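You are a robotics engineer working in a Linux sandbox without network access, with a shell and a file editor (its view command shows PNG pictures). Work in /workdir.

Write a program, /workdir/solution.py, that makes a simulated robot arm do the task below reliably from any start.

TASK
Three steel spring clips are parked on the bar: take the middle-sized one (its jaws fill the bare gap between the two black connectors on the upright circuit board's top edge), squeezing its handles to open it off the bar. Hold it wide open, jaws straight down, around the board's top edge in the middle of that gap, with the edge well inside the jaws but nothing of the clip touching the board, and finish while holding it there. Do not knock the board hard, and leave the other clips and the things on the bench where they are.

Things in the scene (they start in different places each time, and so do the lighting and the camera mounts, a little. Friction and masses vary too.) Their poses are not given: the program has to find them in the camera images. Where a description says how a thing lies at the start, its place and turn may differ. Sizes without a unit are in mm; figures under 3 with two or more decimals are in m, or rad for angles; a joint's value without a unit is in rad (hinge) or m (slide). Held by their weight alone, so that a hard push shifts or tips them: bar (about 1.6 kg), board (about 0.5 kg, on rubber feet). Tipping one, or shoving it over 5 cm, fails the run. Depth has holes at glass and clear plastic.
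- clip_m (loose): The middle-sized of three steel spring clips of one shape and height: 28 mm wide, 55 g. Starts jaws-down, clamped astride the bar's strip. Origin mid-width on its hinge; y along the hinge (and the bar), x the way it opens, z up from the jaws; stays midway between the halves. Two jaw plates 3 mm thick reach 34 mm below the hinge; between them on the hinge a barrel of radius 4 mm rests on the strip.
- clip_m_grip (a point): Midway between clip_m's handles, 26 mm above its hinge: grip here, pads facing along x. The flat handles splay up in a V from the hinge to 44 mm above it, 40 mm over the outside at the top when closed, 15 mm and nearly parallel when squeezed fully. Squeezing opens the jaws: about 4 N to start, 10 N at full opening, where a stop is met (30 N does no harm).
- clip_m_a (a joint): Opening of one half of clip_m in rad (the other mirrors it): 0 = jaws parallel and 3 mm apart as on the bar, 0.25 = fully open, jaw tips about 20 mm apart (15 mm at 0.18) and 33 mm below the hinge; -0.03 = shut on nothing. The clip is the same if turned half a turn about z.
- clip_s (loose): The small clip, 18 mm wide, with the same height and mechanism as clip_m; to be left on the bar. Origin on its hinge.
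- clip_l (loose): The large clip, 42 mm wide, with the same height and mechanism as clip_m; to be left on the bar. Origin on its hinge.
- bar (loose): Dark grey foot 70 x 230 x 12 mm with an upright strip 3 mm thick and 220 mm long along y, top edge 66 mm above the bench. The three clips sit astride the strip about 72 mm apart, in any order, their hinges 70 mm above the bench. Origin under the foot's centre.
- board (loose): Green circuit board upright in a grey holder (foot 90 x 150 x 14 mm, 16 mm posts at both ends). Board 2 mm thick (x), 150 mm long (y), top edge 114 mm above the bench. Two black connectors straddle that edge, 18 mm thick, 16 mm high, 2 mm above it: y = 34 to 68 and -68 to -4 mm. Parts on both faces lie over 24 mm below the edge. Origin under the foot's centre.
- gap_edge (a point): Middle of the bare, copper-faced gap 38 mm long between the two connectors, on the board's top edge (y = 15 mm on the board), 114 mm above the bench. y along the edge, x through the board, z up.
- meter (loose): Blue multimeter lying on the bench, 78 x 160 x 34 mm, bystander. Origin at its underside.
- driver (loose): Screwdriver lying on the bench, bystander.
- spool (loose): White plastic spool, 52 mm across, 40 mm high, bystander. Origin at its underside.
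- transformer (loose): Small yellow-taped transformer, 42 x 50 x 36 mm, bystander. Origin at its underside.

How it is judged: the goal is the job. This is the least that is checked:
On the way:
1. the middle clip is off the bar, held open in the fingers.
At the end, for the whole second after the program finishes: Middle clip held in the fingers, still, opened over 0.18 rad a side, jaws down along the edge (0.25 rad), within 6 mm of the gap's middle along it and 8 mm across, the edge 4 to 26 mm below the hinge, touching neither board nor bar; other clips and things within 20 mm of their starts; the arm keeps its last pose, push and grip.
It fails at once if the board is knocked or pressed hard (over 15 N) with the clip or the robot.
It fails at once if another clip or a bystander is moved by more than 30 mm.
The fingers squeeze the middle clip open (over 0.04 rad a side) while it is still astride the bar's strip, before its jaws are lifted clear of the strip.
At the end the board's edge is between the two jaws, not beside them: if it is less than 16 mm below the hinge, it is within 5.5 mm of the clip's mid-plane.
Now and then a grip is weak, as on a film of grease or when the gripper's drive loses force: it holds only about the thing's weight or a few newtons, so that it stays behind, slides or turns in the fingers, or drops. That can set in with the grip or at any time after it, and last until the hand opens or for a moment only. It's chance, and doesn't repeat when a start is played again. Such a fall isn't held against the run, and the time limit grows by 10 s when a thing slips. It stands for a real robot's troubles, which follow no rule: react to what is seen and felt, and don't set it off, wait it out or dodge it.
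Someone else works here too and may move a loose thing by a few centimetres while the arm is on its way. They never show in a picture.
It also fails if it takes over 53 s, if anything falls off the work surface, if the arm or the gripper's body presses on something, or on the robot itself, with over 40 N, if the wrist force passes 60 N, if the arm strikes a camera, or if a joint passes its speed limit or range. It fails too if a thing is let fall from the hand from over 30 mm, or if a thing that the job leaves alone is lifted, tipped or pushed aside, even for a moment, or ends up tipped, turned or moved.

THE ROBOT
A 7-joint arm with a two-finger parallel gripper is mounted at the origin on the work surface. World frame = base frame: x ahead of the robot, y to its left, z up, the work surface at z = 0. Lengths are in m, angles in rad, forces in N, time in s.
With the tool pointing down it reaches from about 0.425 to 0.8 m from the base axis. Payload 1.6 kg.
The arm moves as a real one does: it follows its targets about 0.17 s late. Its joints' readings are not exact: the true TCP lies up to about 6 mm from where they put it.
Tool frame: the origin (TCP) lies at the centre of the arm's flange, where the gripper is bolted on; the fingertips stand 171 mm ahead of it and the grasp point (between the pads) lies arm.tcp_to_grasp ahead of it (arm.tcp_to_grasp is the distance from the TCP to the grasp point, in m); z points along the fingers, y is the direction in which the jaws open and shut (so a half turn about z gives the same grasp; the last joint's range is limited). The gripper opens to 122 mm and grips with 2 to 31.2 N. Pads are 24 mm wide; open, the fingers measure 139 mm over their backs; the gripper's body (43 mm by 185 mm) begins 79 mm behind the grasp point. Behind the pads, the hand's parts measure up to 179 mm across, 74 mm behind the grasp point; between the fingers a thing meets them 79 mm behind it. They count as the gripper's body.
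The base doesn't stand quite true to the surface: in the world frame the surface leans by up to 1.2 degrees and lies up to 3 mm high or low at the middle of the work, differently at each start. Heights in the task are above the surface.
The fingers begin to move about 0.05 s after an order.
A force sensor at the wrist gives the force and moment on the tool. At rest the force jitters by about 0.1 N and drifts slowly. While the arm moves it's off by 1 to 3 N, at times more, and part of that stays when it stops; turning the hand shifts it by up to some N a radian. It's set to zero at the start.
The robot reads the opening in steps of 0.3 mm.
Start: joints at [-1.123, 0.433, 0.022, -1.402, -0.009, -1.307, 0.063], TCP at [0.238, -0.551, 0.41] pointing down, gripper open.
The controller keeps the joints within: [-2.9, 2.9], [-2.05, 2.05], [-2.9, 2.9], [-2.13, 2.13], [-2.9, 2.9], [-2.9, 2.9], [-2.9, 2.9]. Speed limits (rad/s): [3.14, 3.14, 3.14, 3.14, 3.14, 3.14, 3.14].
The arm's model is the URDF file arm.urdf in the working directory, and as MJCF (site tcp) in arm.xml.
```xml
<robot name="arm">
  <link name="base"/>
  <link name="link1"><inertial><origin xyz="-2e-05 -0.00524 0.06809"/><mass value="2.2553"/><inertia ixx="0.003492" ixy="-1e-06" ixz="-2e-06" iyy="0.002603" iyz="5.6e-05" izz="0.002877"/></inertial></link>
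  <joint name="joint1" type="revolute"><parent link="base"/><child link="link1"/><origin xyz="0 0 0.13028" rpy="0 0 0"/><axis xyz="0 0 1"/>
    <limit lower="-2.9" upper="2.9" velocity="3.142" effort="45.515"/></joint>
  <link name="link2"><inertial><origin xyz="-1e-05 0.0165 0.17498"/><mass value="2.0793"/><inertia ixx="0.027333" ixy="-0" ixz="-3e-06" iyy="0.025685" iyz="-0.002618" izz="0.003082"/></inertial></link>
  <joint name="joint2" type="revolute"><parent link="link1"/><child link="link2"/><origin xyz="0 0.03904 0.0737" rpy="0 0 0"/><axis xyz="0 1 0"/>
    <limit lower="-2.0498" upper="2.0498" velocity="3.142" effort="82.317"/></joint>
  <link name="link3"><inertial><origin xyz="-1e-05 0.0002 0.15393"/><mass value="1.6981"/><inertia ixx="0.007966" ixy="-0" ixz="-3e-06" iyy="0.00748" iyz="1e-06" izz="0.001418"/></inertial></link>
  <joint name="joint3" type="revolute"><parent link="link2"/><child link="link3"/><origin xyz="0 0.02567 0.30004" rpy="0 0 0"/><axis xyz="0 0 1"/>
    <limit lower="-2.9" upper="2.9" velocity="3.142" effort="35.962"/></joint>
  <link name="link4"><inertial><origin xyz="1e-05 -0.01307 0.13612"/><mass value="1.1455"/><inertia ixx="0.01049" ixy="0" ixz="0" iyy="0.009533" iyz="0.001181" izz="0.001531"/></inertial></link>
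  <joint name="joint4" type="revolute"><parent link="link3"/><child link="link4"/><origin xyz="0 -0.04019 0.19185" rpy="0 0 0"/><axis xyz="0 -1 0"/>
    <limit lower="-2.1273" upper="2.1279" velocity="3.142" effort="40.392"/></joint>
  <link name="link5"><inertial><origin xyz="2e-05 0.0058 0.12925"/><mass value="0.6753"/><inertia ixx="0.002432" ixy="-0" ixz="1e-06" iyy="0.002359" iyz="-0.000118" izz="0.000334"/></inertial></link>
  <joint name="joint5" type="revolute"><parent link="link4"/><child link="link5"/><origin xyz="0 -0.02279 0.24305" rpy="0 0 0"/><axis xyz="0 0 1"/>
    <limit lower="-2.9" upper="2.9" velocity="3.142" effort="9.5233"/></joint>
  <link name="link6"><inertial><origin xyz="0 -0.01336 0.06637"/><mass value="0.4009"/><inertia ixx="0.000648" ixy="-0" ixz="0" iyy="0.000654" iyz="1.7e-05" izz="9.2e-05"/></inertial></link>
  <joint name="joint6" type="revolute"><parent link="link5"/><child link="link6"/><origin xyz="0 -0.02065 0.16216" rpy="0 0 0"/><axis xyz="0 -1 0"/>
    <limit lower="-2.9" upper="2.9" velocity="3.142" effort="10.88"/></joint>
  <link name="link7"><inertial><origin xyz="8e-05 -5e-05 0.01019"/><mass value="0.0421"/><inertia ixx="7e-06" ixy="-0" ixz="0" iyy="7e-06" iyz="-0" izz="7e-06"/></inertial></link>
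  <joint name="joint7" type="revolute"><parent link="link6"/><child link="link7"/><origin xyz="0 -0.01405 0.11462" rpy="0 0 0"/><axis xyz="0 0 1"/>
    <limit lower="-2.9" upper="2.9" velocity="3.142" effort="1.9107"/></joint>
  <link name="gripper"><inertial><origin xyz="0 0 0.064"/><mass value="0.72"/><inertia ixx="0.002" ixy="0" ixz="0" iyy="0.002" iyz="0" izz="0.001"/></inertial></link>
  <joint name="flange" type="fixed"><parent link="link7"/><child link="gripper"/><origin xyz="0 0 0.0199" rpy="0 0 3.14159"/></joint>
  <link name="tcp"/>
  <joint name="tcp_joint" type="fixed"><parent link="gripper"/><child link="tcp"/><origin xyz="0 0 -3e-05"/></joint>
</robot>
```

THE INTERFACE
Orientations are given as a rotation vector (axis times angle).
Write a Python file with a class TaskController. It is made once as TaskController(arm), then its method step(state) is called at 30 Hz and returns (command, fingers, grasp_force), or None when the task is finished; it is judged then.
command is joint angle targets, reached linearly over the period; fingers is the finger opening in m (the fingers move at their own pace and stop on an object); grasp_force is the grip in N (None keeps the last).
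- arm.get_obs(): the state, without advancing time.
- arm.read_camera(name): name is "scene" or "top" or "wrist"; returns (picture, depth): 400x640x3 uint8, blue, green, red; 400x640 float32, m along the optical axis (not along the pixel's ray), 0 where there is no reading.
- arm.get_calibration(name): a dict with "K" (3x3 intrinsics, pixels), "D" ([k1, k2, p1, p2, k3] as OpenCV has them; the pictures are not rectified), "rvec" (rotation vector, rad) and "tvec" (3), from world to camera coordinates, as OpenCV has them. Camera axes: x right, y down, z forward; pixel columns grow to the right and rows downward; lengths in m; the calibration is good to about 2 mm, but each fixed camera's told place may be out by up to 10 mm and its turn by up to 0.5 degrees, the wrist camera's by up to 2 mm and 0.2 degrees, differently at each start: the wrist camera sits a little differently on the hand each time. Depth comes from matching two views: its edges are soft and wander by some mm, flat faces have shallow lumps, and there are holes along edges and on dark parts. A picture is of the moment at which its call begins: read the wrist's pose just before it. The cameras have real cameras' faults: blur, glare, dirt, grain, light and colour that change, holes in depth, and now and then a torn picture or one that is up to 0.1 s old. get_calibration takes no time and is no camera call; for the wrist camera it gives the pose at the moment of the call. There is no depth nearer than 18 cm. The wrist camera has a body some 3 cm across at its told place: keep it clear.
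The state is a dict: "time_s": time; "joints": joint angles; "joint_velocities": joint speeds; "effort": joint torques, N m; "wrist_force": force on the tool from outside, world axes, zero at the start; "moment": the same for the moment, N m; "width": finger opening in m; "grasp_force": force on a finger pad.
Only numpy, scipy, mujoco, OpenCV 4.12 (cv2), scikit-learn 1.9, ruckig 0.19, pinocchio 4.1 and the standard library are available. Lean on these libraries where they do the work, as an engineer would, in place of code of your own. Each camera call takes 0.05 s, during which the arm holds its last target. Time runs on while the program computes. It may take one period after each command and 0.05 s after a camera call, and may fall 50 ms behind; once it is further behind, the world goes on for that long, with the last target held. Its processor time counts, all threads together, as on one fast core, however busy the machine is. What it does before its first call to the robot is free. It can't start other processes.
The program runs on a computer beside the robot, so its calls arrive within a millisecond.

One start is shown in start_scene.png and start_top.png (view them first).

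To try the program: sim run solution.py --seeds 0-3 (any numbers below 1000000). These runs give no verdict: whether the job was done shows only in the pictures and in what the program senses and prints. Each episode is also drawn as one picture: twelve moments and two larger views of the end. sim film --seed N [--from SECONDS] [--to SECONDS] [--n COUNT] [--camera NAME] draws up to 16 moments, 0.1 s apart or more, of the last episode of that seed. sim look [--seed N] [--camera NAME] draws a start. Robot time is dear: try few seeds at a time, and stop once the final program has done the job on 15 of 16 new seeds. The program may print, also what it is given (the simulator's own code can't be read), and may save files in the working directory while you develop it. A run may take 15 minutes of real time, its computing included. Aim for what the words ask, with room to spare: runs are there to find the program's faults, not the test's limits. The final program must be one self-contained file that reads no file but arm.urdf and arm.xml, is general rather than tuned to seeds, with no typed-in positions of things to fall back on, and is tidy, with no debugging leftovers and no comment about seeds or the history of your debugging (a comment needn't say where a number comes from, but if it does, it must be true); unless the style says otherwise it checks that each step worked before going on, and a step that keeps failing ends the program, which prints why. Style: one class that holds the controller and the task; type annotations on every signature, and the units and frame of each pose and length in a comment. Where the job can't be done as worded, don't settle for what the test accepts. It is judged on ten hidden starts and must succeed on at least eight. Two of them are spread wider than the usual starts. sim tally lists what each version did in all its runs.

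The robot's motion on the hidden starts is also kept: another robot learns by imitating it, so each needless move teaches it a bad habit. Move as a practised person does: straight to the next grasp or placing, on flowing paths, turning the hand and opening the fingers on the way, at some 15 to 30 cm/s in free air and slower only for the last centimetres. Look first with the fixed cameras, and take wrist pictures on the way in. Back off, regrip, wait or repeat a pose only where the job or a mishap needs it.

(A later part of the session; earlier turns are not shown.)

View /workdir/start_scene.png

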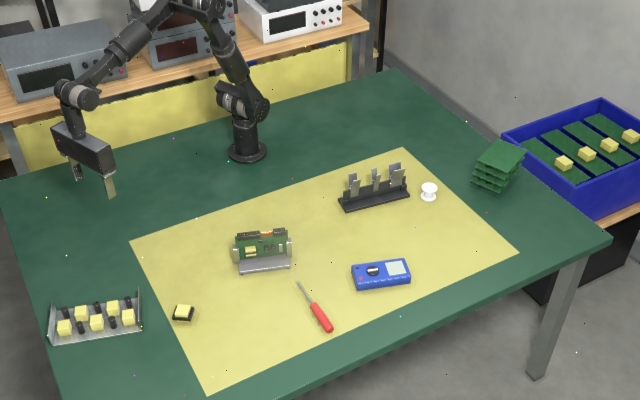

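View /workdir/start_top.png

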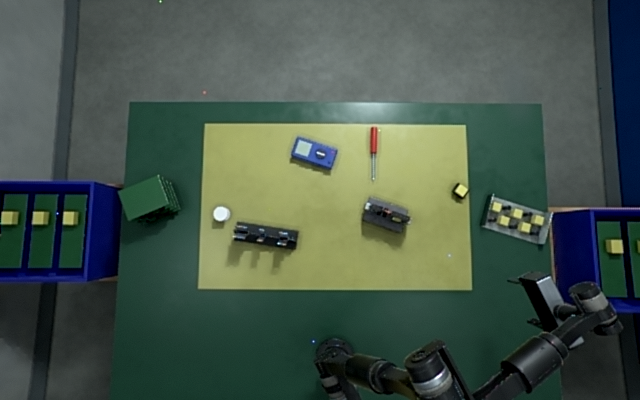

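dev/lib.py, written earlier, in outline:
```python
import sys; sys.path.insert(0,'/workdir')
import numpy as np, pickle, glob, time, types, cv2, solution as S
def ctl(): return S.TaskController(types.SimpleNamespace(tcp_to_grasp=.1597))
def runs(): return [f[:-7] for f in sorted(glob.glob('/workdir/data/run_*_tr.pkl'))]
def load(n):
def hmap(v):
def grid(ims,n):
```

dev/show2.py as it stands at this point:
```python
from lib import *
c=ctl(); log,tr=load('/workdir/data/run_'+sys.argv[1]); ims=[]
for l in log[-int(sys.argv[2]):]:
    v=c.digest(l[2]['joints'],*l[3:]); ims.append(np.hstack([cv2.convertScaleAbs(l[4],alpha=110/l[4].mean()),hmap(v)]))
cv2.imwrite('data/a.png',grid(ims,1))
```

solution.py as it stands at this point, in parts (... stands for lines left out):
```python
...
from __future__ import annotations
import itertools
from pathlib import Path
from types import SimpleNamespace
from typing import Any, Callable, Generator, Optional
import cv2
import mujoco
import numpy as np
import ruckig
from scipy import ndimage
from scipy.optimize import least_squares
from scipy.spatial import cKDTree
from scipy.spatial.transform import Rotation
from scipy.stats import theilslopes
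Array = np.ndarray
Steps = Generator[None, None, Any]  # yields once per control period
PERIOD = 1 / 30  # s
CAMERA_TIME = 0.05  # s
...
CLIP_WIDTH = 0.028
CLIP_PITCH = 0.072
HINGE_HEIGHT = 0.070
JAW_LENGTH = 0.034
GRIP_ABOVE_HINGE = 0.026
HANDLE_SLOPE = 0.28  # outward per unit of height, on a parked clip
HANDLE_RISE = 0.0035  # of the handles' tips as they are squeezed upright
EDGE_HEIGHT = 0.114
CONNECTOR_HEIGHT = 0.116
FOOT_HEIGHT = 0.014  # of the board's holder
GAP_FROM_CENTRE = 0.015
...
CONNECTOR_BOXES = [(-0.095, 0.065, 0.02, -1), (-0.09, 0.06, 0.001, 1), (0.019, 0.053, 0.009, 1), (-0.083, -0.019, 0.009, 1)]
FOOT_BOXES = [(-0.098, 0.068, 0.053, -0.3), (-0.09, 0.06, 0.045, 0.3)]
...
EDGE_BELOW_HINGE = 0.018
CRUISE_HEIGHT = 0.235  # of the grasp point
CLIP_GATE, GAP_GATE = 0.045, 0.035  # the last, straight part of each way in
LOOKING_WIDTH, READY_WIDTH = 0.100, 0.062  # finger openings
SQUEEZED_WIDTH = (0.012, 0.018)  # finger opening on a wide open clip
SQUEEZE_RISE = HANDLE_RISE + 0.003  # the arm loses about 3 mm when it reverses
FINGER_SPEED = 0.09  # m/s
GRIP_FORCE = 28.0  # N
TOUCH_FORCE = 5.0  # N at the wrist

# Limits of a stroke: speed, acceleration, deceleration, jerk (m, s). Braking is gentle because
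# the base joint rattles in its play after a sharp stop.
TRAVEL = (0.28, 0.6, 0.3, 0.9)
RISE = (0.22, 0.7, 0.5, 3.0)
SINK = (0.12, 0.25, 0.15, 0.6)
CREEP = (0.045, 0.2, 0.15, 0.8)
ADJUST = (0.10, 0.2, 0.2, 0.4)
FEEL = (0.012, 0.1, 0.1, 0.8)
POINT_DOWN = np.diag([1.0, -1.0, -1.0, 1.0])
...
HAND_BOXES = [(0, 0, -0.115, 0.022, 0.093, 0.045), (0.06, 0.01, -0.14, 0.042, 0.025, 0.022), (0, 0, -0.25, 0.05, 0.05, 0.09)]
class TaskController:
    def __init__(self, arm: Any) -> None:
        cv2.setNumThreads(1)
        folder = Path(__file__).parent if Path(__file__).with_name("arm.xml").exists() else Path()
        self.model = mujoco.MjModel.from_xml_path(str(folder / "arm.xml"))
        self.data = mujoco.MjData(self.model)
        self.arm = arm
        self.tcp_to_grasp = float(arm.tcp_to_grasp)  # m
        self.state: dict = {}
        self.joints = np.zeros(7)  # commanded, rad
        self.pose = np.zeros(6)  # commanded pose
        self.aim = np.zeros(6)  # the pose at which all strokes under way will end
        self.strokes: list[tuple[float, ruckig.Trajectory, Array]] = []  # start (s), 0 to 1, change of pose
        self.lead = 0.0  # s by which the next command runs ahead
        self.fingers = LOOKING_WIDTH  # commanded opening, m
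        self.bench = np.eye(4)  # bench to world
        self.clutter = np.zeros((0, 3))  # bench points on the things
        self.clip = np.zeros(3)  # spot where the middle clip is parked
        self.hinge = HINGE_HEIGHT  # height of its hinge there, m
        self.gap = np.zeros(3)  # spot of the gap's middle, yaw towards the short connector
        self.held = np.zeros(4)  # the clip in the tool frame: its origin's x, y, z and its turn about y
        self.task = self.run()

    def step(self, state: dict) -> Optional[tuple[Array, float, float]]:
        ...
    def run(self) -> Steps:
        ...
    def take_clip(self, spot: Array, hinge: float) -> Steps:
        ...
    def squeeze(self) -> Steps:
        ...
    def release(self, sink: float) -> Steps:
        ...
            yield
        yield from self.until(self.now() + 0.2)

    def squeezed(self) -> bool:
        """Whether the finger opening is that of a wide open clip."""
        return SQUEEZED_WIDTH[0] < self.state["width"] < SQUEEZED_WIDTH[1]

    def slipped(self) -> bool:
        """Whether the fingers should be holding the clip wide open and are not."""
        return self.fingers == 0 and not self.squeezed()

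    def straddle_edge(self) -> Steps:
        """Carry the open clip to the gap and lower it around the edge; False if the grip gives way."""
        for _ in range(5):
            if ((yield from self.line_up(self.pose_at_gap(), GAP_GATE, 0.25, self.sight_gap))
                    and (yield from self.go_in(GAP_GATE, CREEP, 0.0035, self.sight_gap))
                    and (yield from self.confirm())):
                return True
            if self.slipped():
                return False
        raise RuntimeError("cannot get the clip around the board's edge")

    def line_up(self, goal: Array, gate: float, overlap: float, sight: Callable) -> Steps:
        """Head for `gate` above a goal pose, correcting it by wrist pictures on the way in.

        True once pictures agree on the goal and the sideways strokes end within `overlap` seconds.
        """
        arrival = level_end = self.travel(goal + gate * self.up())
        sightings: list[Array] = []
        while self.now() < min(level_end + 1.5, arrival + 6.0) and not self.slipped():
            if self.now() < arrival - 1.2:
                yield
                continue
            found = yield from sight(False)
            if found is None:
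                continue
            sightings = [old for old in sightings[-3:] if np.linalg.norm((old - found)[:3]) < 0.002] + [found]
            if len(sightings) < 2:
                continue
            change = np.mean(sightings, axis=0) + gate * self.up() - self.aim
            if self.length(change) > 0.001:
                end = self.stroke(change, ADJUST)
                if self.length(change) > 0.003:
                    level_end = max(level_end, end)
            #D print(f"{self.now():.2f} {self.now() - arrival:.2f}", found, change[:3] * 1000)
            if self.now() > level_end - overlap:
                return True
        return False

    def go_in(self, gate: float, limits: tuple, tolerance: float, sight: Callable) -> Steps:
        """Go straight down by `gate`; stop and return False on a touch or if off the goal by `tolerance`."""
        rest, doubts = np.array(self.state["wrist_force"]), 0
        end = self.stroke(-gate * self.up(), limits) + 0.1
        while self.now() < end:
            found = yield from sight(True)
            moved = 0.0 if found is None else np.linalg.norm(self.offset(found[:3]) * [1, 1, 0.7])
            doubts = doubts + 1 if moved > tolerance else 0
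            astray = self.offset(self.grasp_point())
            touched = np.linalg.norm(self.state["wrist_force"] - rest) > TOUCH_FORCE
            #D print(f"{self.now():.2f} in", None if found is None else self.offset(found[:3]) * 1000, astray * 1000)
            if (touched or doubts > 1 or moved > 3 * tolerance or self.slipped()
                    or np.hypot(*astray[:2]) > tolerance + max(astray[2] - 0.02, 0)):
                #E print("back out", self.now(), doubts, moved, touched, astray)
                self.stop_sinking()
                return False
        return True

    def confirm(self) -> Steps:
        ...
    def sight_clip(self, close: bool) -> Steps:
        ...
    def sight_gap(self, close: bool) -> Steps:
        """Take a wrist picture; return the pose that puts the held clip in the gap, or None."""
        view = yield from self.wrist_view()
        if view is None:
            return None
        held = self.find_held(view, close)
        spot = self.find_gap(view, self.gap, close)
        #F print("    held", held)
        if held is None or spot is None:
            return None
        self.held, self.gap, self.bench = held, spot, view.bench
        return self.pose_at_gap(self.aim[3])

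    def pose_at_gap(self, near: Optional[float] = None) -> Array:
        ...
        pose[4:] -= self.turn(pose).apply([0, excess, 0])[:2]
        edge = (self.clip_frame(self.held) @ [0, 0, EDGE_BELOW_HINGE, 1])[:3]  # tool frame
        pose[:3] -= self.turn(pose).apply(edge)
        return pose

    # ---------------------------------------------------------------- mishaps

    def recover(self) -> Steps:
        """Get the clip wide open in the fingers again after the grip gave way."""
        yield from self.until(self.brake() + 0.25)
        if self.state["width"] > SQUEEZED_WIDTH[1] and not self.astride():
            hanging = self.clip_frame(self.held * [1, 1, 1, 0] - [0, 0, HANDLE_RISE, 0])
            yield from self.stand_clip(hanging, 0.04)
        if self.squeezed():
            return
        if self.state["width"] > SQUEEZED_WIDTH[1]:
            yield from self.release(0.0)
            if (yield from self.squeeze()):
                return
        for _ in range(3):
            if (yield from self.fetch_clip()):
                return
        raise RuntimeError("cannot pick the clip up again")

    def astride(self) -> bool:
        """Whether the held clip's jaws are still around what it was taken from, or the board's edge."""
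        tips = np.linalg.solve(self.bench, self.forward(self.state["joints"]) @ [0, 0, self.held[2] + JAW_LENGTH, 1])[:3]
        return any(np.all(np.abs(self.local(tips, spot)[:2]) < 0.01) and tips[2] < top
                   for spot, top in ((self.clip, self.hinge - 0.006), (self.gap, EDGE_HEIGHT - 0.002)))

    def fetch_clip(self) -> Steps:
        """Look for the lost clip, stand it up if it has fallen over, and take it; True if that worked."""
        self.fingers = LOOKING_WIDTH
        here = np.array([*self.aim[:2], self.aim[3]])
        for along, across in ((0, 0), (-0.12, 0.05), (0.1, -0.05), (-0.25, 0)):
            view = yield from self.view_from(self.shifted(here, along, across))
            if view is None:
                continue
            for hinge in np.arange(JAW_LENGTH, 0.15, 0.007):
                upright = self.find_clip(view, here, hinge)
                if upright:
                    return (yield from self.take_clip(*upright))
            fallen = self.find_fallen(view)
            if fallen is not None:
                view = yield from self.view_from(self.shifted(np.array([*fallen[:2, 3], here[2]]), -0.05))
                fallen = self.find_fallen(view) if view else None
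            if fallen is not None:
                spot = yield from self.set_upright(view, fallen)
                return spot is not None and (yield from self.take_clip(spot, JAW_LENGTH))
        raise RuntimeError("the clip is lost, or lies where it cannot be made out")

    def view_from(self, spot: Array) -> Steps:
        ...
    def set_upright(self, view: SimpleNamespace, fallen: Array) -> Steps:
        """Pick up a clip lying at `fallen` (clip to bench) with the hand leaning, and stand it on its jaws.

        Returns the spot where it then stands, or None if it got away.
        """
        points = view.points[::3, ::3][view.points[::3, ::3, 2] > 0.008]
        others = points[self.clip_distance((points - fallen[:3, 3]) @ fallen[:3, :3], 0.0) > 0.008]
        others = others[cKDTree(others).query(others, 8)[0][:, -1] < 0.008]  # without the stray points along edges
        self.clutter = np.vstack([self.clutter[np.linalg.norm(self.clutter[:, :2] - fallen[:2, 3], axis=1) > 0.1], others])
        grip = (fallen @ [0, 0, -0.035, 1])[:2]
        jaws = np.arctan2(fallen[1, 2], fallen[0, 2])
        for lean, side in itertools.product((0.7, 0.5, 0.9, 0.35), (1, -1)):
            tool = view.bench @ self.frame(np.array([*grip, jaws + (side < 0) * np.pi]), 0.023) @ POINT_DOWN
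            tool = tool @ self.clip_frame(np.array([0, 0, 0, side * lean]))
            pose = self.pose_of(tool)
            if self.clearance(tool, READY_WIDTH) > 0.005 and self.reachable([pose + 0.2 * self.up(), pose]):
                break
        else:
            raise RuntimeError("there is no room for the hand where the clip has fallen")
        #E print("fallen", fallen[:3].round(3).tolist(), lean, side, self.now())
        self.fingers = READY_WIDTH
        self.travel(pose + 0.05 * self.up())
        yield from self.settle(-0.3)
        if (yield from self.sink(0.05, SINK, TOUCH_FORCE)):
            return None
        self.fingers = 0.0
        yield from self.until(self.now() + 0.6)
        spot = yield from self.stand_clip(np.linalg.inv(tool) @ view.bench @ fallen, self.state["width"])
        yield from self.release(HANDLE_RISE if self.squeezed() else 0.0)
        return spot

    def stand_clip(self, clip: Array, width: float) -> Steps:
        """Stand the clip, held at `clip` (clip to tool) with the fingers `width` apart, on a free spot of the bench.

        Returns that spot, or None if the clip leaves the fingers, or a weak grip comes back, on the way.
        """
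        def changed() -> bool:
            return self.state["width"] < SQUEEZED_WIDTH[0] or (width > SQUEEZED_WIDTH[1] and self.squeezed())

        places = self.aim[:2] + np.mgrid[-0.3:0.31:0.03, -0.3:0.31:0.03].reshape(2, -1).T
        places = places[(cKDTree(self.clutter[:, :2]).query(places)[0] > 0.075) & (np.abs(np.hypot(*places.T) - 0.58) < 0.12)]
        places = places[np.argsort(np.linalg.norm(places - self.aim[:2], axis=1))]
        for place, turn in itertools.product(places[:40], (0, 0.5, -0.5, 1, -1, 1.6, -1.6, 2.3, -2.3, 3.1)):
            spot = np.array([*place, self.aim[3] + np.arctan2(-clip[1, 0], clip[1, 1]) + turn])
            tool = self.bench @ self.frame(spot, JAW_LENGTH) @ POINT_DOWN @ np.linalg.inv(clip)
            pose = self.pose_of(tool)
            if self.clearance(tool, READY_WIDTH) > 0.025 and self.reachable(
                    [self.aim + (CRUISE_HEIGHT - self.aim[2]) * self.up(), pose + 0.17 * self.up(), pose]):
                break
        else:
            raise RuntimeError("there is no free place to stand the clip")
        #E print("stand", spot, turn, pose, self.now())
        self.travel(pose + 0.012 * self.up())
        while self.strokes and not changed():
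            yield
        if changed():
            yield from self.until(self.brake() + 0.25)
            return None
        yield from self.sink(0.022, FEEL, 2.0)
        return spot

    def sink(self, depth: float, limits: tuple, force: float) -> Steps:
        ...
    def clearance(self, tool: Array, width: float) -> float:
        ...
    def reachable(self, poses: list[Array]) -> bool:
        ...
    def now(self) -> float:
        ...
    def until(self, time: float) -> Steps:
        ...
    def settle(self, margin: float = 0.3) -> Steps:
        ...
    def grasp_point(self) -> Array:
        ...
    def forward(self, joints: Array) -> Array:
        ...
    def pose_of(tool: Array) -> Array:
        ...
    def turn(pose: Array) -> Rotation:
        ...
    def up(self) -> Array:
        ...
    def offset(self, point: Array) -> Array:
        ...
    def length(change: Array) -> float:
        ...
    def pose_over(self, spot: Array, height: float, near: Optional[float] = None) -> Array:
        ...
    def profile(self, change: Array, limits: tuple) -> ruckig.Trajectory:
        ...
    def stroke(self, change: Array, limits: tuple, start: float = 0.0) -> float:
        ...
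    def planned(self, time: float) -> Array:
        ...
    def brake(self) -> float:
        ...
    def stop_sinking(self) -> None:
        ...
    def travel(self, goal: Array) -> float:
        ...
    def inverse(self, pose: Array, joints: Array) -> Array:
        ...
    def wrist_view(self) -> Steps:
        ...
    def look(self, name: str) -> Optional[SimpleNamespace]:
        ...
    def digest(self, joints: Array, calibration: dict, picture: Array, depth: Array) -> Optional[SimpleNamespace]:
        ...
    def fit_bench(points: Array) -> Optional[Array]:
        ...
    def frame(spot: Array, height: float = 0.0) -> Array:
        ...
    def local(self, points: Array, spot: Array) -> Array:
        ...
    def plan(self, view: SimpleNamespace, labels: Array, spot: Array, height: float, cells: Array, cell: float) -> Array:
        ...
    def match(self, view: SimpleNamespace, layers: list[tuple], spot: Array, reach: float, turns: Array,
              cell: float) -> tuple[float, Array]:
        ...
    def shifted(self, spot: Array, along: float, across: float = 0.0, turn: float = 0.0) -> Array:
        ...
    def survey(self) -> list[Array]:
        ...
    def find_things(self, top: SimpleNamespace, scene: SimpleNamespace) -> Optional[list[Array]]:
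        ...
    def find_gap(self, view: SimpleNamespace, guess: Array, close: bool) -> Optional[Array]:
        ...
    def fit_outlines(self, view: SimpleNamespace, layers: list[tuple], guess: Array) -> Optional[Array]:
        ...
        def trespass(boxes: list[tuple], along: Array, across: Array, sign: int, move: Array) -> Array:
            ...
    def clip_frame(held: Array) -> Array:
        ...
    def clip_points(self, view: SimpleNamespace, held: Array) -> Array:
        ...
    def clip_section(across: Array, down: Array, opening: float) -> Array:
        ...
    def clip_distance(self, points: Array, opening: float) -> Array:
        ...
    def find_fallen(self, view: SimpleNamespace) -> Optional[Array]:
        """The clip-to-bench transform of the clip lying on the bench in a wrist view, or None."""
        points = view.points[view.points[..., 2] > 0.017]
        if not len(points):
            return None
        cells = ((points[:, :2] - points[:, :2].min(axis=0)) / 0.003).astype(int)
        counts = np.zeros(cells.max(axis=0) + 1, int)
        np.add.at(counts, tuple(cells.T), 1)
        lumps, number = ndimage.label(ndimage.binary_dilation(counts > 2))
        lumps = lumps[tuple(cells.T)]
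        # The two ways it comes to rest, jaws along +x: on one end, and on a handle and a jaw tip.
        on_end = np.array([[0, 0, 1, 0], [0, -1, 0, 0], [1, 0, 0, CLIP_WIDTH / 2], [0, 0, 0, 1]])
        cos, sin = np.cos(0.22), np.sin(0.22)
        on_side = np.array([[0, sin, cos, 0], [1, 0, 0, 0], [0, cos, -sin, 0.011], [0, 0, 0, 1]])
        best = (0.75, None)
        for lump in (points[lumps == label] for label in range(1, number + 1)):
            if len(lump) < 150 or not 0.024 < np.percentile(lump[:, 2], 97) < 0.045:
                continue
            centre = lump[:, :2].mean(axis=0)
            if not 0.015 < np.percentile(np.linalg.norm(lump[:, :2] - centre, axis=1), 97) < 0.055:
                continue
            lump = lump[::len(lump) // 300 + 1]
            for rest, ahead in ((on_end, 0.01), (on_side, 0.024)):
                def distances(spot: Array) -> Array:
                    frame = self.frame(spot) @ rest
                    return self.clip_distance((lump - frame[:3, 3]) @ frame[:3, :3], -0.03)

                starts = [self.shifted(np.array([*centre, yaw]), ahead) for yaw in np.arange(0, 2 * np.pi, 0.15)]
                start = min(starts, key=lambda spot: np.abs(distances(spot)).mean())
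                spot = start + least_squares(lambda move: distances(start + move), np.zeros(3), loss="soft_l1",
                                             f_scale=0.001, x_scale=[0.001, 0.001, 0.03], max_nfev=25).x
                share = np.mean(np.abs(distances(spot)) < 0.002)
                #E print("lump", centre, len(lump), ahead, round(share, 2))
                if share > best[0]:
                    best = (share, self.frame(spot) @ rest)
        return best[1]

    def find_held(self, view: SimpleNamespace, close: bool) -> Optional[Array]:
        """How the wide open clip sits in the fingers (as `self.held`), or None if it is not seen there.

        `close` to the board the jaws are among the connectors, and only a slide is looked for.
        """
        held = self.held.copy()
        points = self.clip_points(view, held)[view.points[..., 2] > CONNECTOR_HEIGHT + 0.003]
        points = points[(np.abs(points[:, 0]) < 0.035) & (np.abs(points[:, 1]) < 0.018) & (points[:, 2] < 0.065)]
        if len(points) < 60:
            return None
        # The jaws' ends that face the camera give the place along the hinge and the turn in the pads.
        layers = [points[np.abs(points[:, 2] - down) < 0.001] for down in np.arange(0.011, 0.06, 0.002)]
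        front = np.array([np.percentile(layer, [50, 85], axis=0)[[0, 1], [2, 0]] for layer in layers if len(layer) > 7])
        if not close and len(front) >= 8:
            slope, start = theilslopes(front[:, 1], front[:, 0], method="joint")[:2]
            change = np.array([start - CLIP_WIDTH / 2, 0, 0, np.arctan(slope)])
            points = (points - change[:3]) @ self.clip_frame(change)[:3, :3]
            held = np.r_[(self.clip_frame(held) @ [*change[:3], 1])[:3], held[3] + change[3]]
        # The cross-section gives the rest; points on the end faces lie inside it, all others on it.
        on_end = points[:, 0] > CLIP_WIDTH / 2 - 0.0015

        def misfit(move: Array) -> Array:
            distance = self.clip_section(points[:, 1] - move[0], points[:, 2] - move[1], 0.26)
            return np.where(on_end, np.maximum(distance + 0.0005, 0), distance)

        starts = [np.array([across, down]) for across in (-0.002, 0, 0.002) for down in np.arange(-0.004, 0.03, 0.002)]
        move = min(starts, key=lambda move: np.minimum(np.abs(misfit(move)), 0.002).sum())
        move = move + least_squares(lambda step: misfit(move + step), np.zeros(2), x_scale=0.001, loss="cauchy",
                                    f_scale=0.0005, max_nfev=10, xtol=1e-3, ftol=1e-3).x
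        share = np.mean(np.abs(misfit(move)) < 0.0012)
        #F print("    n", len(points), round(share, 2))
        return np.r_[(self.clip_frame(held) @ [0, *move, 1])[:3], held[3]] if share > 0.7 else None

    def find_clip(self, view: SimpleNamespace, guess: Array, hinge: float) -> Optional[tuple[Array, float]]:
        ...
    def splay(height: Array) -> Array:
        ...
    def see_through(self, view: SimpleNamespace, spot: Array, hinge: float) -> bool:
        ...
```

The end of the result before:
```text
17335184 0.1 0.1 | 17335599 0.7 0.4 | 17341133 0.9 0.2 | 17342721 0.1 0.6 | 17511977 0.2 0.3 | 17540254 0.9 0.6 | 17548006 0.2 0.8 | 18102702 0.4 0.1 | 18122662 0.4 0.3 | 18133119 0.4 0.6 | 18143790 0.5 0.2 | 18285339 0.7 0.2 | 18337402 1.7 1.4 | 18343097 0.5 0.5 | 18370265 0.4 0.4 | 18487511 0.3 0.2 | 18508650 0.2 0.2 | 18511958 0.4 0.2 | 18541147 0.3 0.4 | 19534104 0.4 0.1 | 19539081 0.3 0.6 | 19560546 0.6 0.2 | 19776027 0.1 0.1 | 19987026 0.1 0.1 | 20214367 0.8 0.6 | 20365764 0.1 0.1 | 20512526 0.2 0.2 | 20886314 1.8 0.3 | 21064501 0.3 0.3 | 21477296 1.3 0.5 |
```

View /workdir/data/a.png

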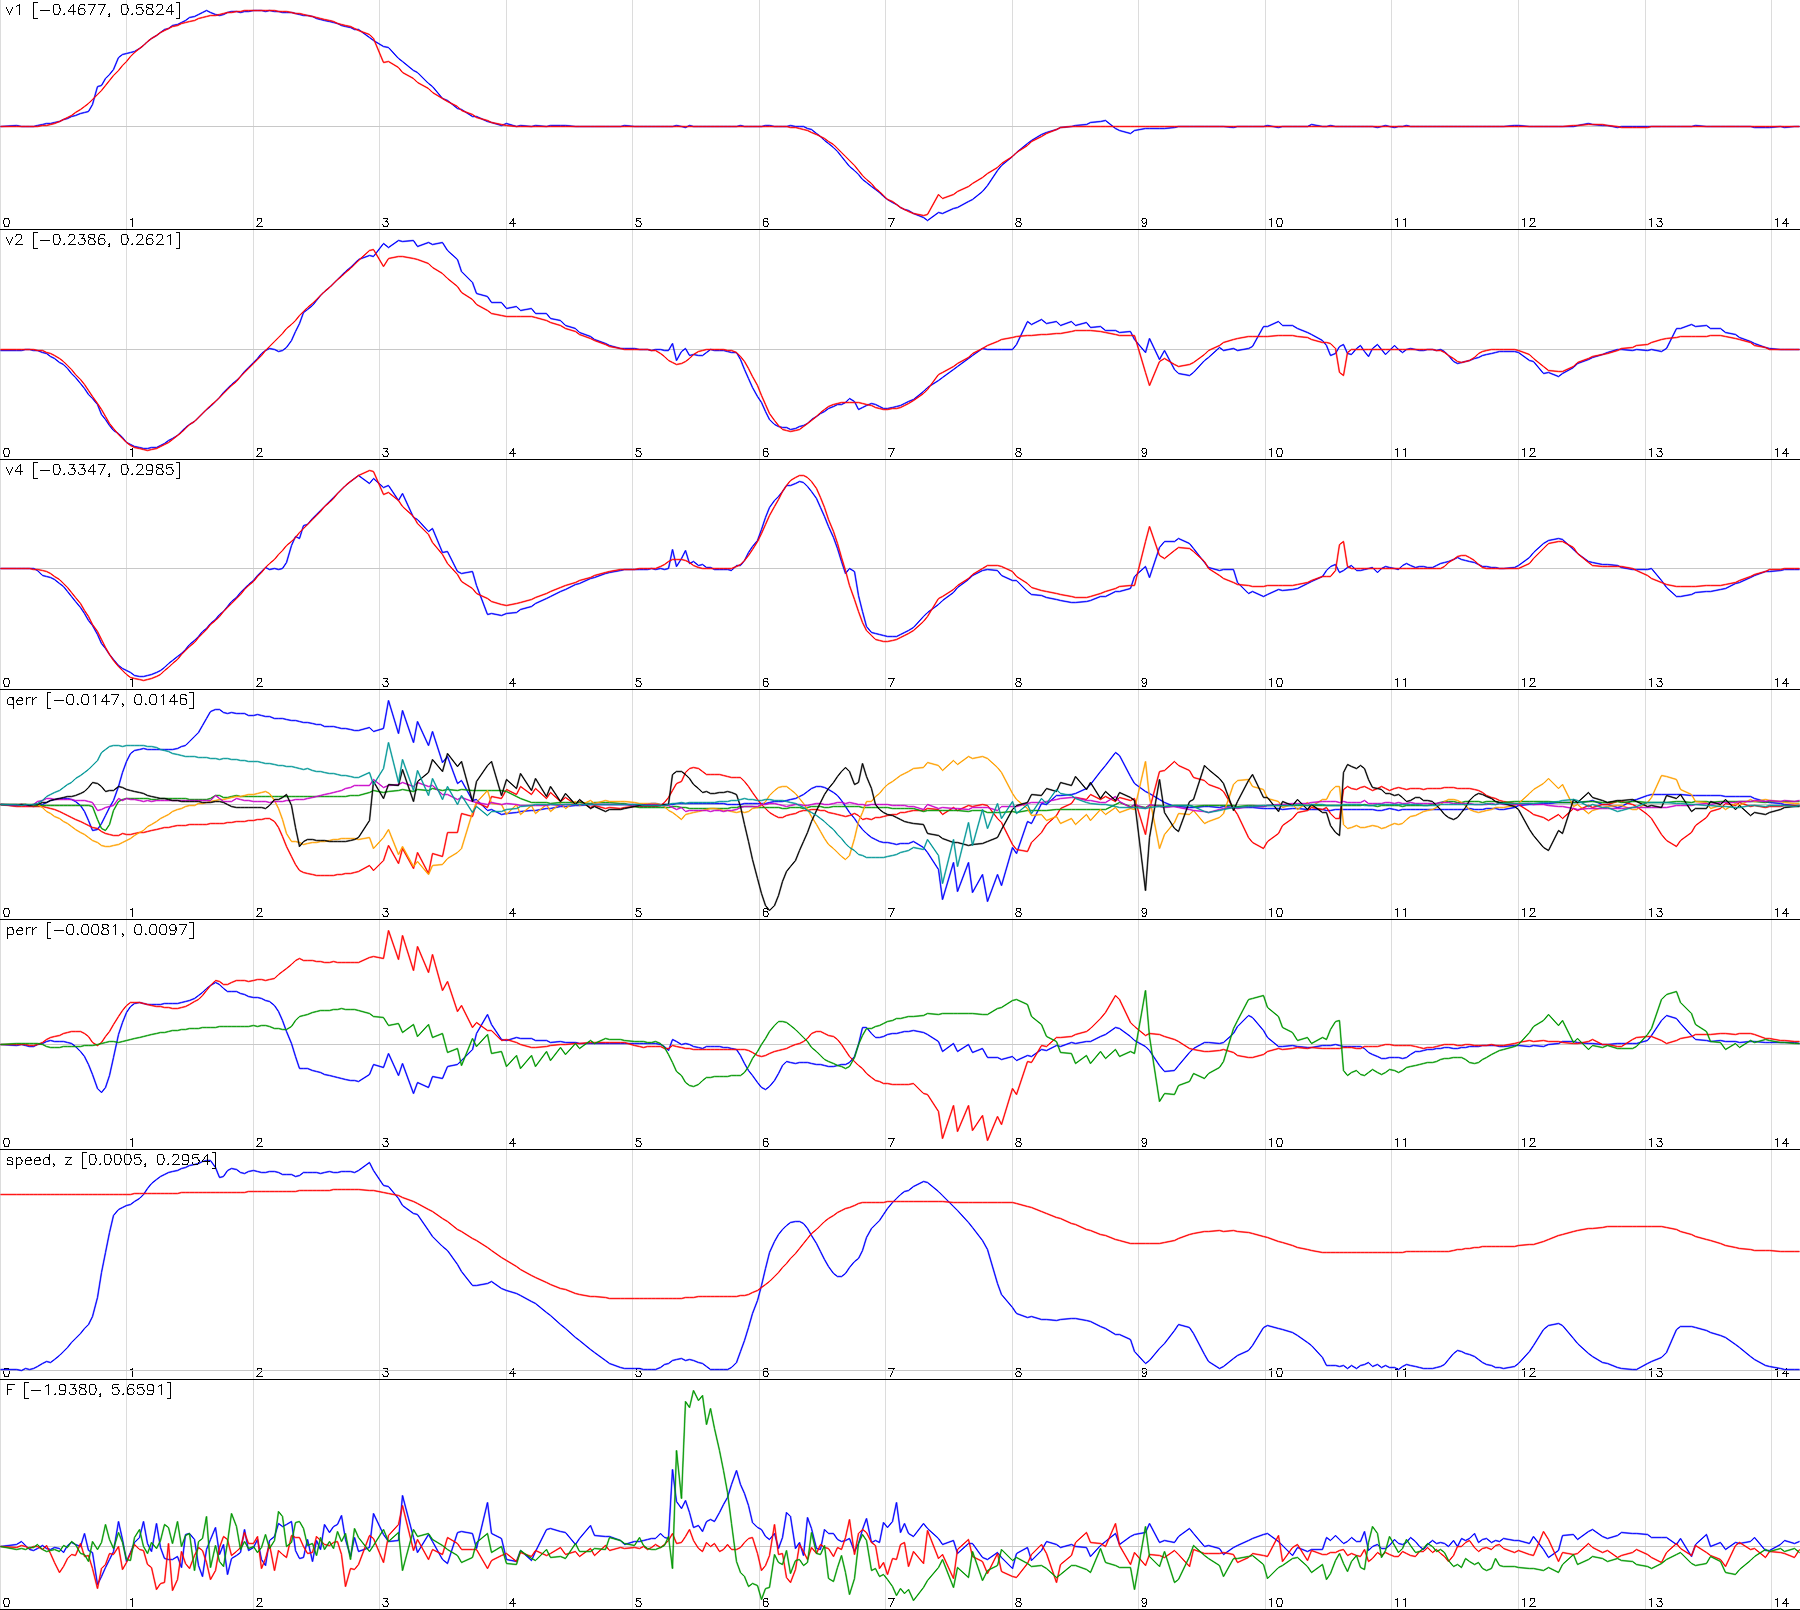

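```bash
cd /workdir; python3 - <<'E'
s=open('solution.py').read()
def sub(a,b,new):
    global s
    i,j=s.index(a),s.index(b); assert i<j; s=s[:i]+new+s[j:]
def rep(a,b):
    global s
    assert a in s,a; s=s.replace(a,b)
sub('    def slipped(','    def line_up(','''    def slipped(self) -> bool:
        """Whether the fingers should hold the clip wide open and do not, or it has turned out of sight."""
        return self.fingers == 0 and (not self.squeezed() or self.unseen > UNSEEN_LIMIT)

    def straddle_edge(self) -> Steps:
        """Carry the open clip to the gap and lower it around the edge; False if the grip gives way."""
        for _ in range(5):
            if (yield from self.line_up(self.pose_at_gap(), GAP_GATE, 0.0, self.sight_gap)):
                if (yield from self.go_in(GAP_GATE, CREEP, 0.0035, self.sight_gap)) and (yield from self.confirm()):
                    return True
            elif not self.slipped():  # the clip may be hiding the board: look past it
                view = yield from self.view_from(self.shifted(self.aim[[0, 1, 3]], -0.06))
                spot = self.find_gap(view, self.gap, False) if view else None
                self.gap = self.gap if spot is None else spot
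            if self.slipped():
                return False
        raise RuntimeError("cannot get the clip around the board's edge")

''')
rep('''        """Go straight down by `gate`; stop and return False on a touch or if off the goal by `tolerance`."""
''','''        """Go straight down by `gate`; stop and return False on a touch or if off the goal by `tolerance`.

        The parked clip gets too near for depth on the way down; the gap must stay in sight.
        """
''')
rep('''            doubts = doubts + 1 if moved > tolerance else 0
''','''            doubts = doubts + 1 if moved > tolerance or (found is None and self.fingers == 0) else 0
''')
rep("touched or doubts > 1 or moved > 3 * tolerance","touched or doubts > 2 or moved > 2.5 * tolerance")
rep('''        if held is None or spot is None:
            return None
        self.held, self.gap, self.bench = held, spot, view.bench
''','''        self.unseen = self.unseen + 1 if held is None and not close else 0
        if held is None or spot is None:
            return None
        self.held, self.gap, self.bench = held, spot, view.bench
''')
rep("        self.task = self.run()","        self.unseen = 0  # wrist pictures running that did not show the held clip\n        self.task = self.run()")
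rep("TOUCH_FORCE = 5.0  # N at the wrist\n","TOUCH_FORCE = 5.0  # N at the wrist\nUNSEEN_LIMIT = 8  # wrist pictures\n")
sub('    def recover(','    def astride(','''    def recover(self) -> Steps:
        """Get the clip wide open in the fingers again after the grip gave way."""
        yield from self.until(self.brake() + 0.25)
        turned, self.unseen = self.unseen > UNSEEN_LIMIT, 0
        if self.squeezed() and turned:
            spot = yield from self.stand_clip(self.clip_frame(self.held))
            yield from self.release(HANDLE_RISE)
            if spot is not None and (yield from self.take_clip(spot, JAW_LENGTH)):
                return
        elif self.weak() and not self.astride():
            yield from self.stand_clip(self.clip_frame(self.held * [1, 1, 1, 0] - [0, 0, HANDLE_RISE, 0]), True)
        if self.squeezed():
            return
        if self.weak():
            yield from self.release(0.0)
            if (yield from self.squeeze()):
                return
        for _ in range(3):
            if (yield from self.fetch_clip()):
                return
        raise RuntimeError("cannot pick the clip up again")

    def weak(self) -> bool:
        """Whether the clip's spring has pushed the fingers apart."""
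        return self.fingers == 0 and self.state["width"] > SQUEEZED_WIDTH[1]

''')
rep('''    def stand_clip(self, clip: Array, width: float) -> Steps:
        """Stand the clip, held at `clip` (clip to tool) with the fingers `width` apart, on a free spot of the bench.

        Returns that spot, or None if the clip leaves the fingers, or a weak grip comes back, on the way.''','''    def stand_clip(self, clip: Array, while_weak: bool = False) -> Steps:
        """Stand the clip, held at `clip` (clip to tool), on its jaws on the nearest free spot of the bench.

        Returns that spot, or None if on the way the clip drops or, `while_weak`, the grip's force comes back.''')
rep("(width > SQUEEZED_WIDTH[1] and self.squeezed())","(while_weak and self.squeezed())")
rep("view.bench @ fallen, self.state[\"width\"])","view.bench @ fallen)")
rep("here = np.array([*self.aim[:2], self.aim[3]])","here = self.aim[[0, 1, 3]]")
rep('''        if not close and len(front) >= 8:
''','''        if not close:
            if len(front) < 7:
                return None
''')
rep('''        grip = (fallen @ [0, 0, -0.035, 1])[:2]
''','''        grip = fallen @ [0, 0, -0.035, 1]
''')
rep('''            tool = view.bench @ self.frame(np.array([*grip, jaws + (side < 0) * np.pi]), 0.023) @ POINT_DOWN
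            tool = tool @ self.clip_frame(np.array([0, 0, 0, side * lean]))''','''            tool = self.frame(np.array([*grip[:2], jaws + (side < 0) * np.pi]), max(grip[2] + 0.004, 0.023))
            tool = view.bench @ tool @ POINT_DOWN @ self.clip_frame(np.array([0, 0, 0, side * lean]))''')
rep("0.024 < np.percentile(lump[:, 2], 97) < 0.045","0.024 < np.percentile(lump[:, 2], 97) < 0.06")
sub("            for rest, ahead in ((on_end","        return best[1]\n",'''            for rest, propped in ((on_end, 0), (on_side, 1)):  # on its side it may also lie on a thing's foot
                def frame(lie: Array) -> Array:
                    return self.frame(lie[:3]) @ self.clip_frame(propped * np.r_[0, 0, lie[3:]]) @ rest

                def distances(lie: Array) -> Array:
                    clip = frame(lie)
                    return self.clip_distance((lump - clip[:3, 3]) @ clip[:3, :3], -0.03)

                starts = [np.r_[self.shifted(np.array([*centre, yaw]), ahead), 0, 0]
                          for yaw in np.arange(0, 2 * np.pi, 0.2) for ahead in (0.01, 0.024)]
                start = min(starts, key=lambda lie: np.abs(distances(lie)).mean())
                lie = start + least_squares(lambda move: distances(start + move), np.zeros(5), loss="soft_l1", f_scale=0.001,
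                                            x_scale=[0.001, 0.001, 0.03, 0.001, 0.03], max_nfev=25).x
                share = np.mean(np.abs(distances(lie)) < 0.002)
                #E print("lump", centre, len(lump), propped, round(share, 2), lie[3:])
                if share > best[0] and -0.003 < lie[3] < 0.016:
                    best = (share, frame(lie))
''')
rep("best = (0.75, None)","best = (0.8, None)")
open('solution.py','w').write(s)
E
cat > dev/v15.py <<'E'
from lib import *
src=open('solution.py').read().replace('#E ','')
ns={'__file__':'/workdir/solution.py'}; exec(compile(src,'s','exec'),ns); c=ns['TaskController'](types.SimpleNamespace(tcp_to_grasp=.1597))
for n,ts in (('20666355',None),('19382596',None),('19534104',(8,12.5)),('19560546',(8,15.5))):
    log,tr=load('/workdir/data/run_'+n); print('==',n)
    for l in (log[-4:] if ts is None else [l for l in log if ts[0]<l[2]['time_s']<ts[1]]):
        t=time.process_time(); f=c.find_fallen(c.digest(l[2]['joints'],*l[3:])); print('->',None if f is None else f[:3,2:].T.ravel(),round(time.process_time()-t,2))
E
python3 dev/v15.py
```

```text
== 20666355
lump [0.4842 0.0345] 276 0 0.31 [0. 0.]
lump [0.4842 0.0345] 276 1 0.97 [ 0.0063 -0.1476]
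-> [ 0.9662  0.2475 -0.0724  0.4889  0.0358  0.0171] 0.15
lump [0.4836 0.036 ] 282 0 0.3 [0. 0.]
lump [0.4836 0.036 ] 282 1 0.98 [ 0.0071 -0.1107]
lump [0.5148 0.4037] 295 0 0.07 [0. 0.]
lump [0.5148 0.4037] 295 1 0.74 [ 0.0251 -0.5272]
lump [0.7215 0.1306] 294 0 0.01 [0. 0.]
lump [0.7215 0.1306] 294 1 0.46 [ 0.0178 -0.4763]
-> [ 0.9624  0.2489 -0.1091  0.4887  0.0372  0.018 ] 0.43
lump [0.4966 0.0361] 285 0 0.43 [0. 0.]
lump [0.4966 0.0361] 285 1 0.96 [ 0.0032 -0.255 ]
lump [ 0.7601 -0.1113] 251 0 0.69 [0. 0.]
lump [ 0.7601 -0.1113] 251 1 0.93 [ 0.0054 -0.4862]
-> [0.9784 0.2036 0.035  0.5077 0.0397 0.0138] 0.32
lump [0.5124 0.408 ] 269 0 0.01 [0. 0.]
lump [0.5124 0.408 ] 269 1 0.75 [ 0.025  -0.5222]
-> None 0.15
== 19382596
-> None 0.02
-> None 0.02
lump [0.6979 0.077 ] 206 0 0.4 [0. 0.]
lump [0.6979 0.077 ] 206 1 0.61 [ 0.0003 -0.0407]
-> None 0.15
-> None 0.02
== 19534104
lump [0.4933 0.4349] 288 0 0.05 [0. 0.]
lump [0.4933 0.4349] 288 1 0.75 [ 0.0254 -0.5282]
lump [0.5507 0.2154] 285 0 0.31 [0. 0.]
lump [0.5507 0.2154] 285 1 0.95 [ 0.0024 -0.0019]
-> [-0.9748 -0.0539 -0.2164  0.5319  0.2162  0.0134] 0.24
lump [0.4976 0.4364] 291 0 0.03 [0. 0.]
lump [0.4976 0.4364] 291 1 0.91 [ 0.0253 -0.5259]
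lump [0.5507 0.2161] 278 0 0.31 [0. 0.]
lump [0.5507 0.2161] 278 1 0.95 [0.0029 0.0019]
lump [0.7472 0.1936] 291 0 0.02 [0. 0.]
lump [0.7472 0.1936] 291 1 0.55 [ 0.0166 -0.4809]
-> [-0.974  -0.0543 -0.2201  0.5326  0.2142  0.0139] 0.34
== 19560546
lump [0.7211 0.051 ] 292 0 0.5 [0. 0.]
lump [0.7211 0.051 ] 292 1 0.65 [ 0.0171 -0.669 ]
lump [0.7322 0.174 ] 278 0 0.06 [0. 0.]
lump [0.7322 0.174 ] 278 1 0.56 [ 0.0157 -0.4105]
-> None 0.26
lump [ 0.8047 -0.0417] 161 0 0.82 [0. 0.]
lump [ 0.8047 -0.0417] 161 1 0.91 [-0.0188  0.8047]
lump [ 0.8232 -0.0189] 161 0 0.86 [0. 0.]
lump [ 0.8232 -0.0189] 161 1 0.99 [0.0097 0.8034]
-> [-0.4437 -0.272  -0.8539  0.8276 -0.016   0.0174] 0.23
lump [ 0.8337 -0.0439] 300 0 0.96 [0. 0.]
lump [ 0.8337 -0.0439] 300 1 0.81 [ 0.0113 -0.5264]
-> [ 0.7688 -0.6395  0.      0.8362 -0.0468  0.014 ] 0.14
```

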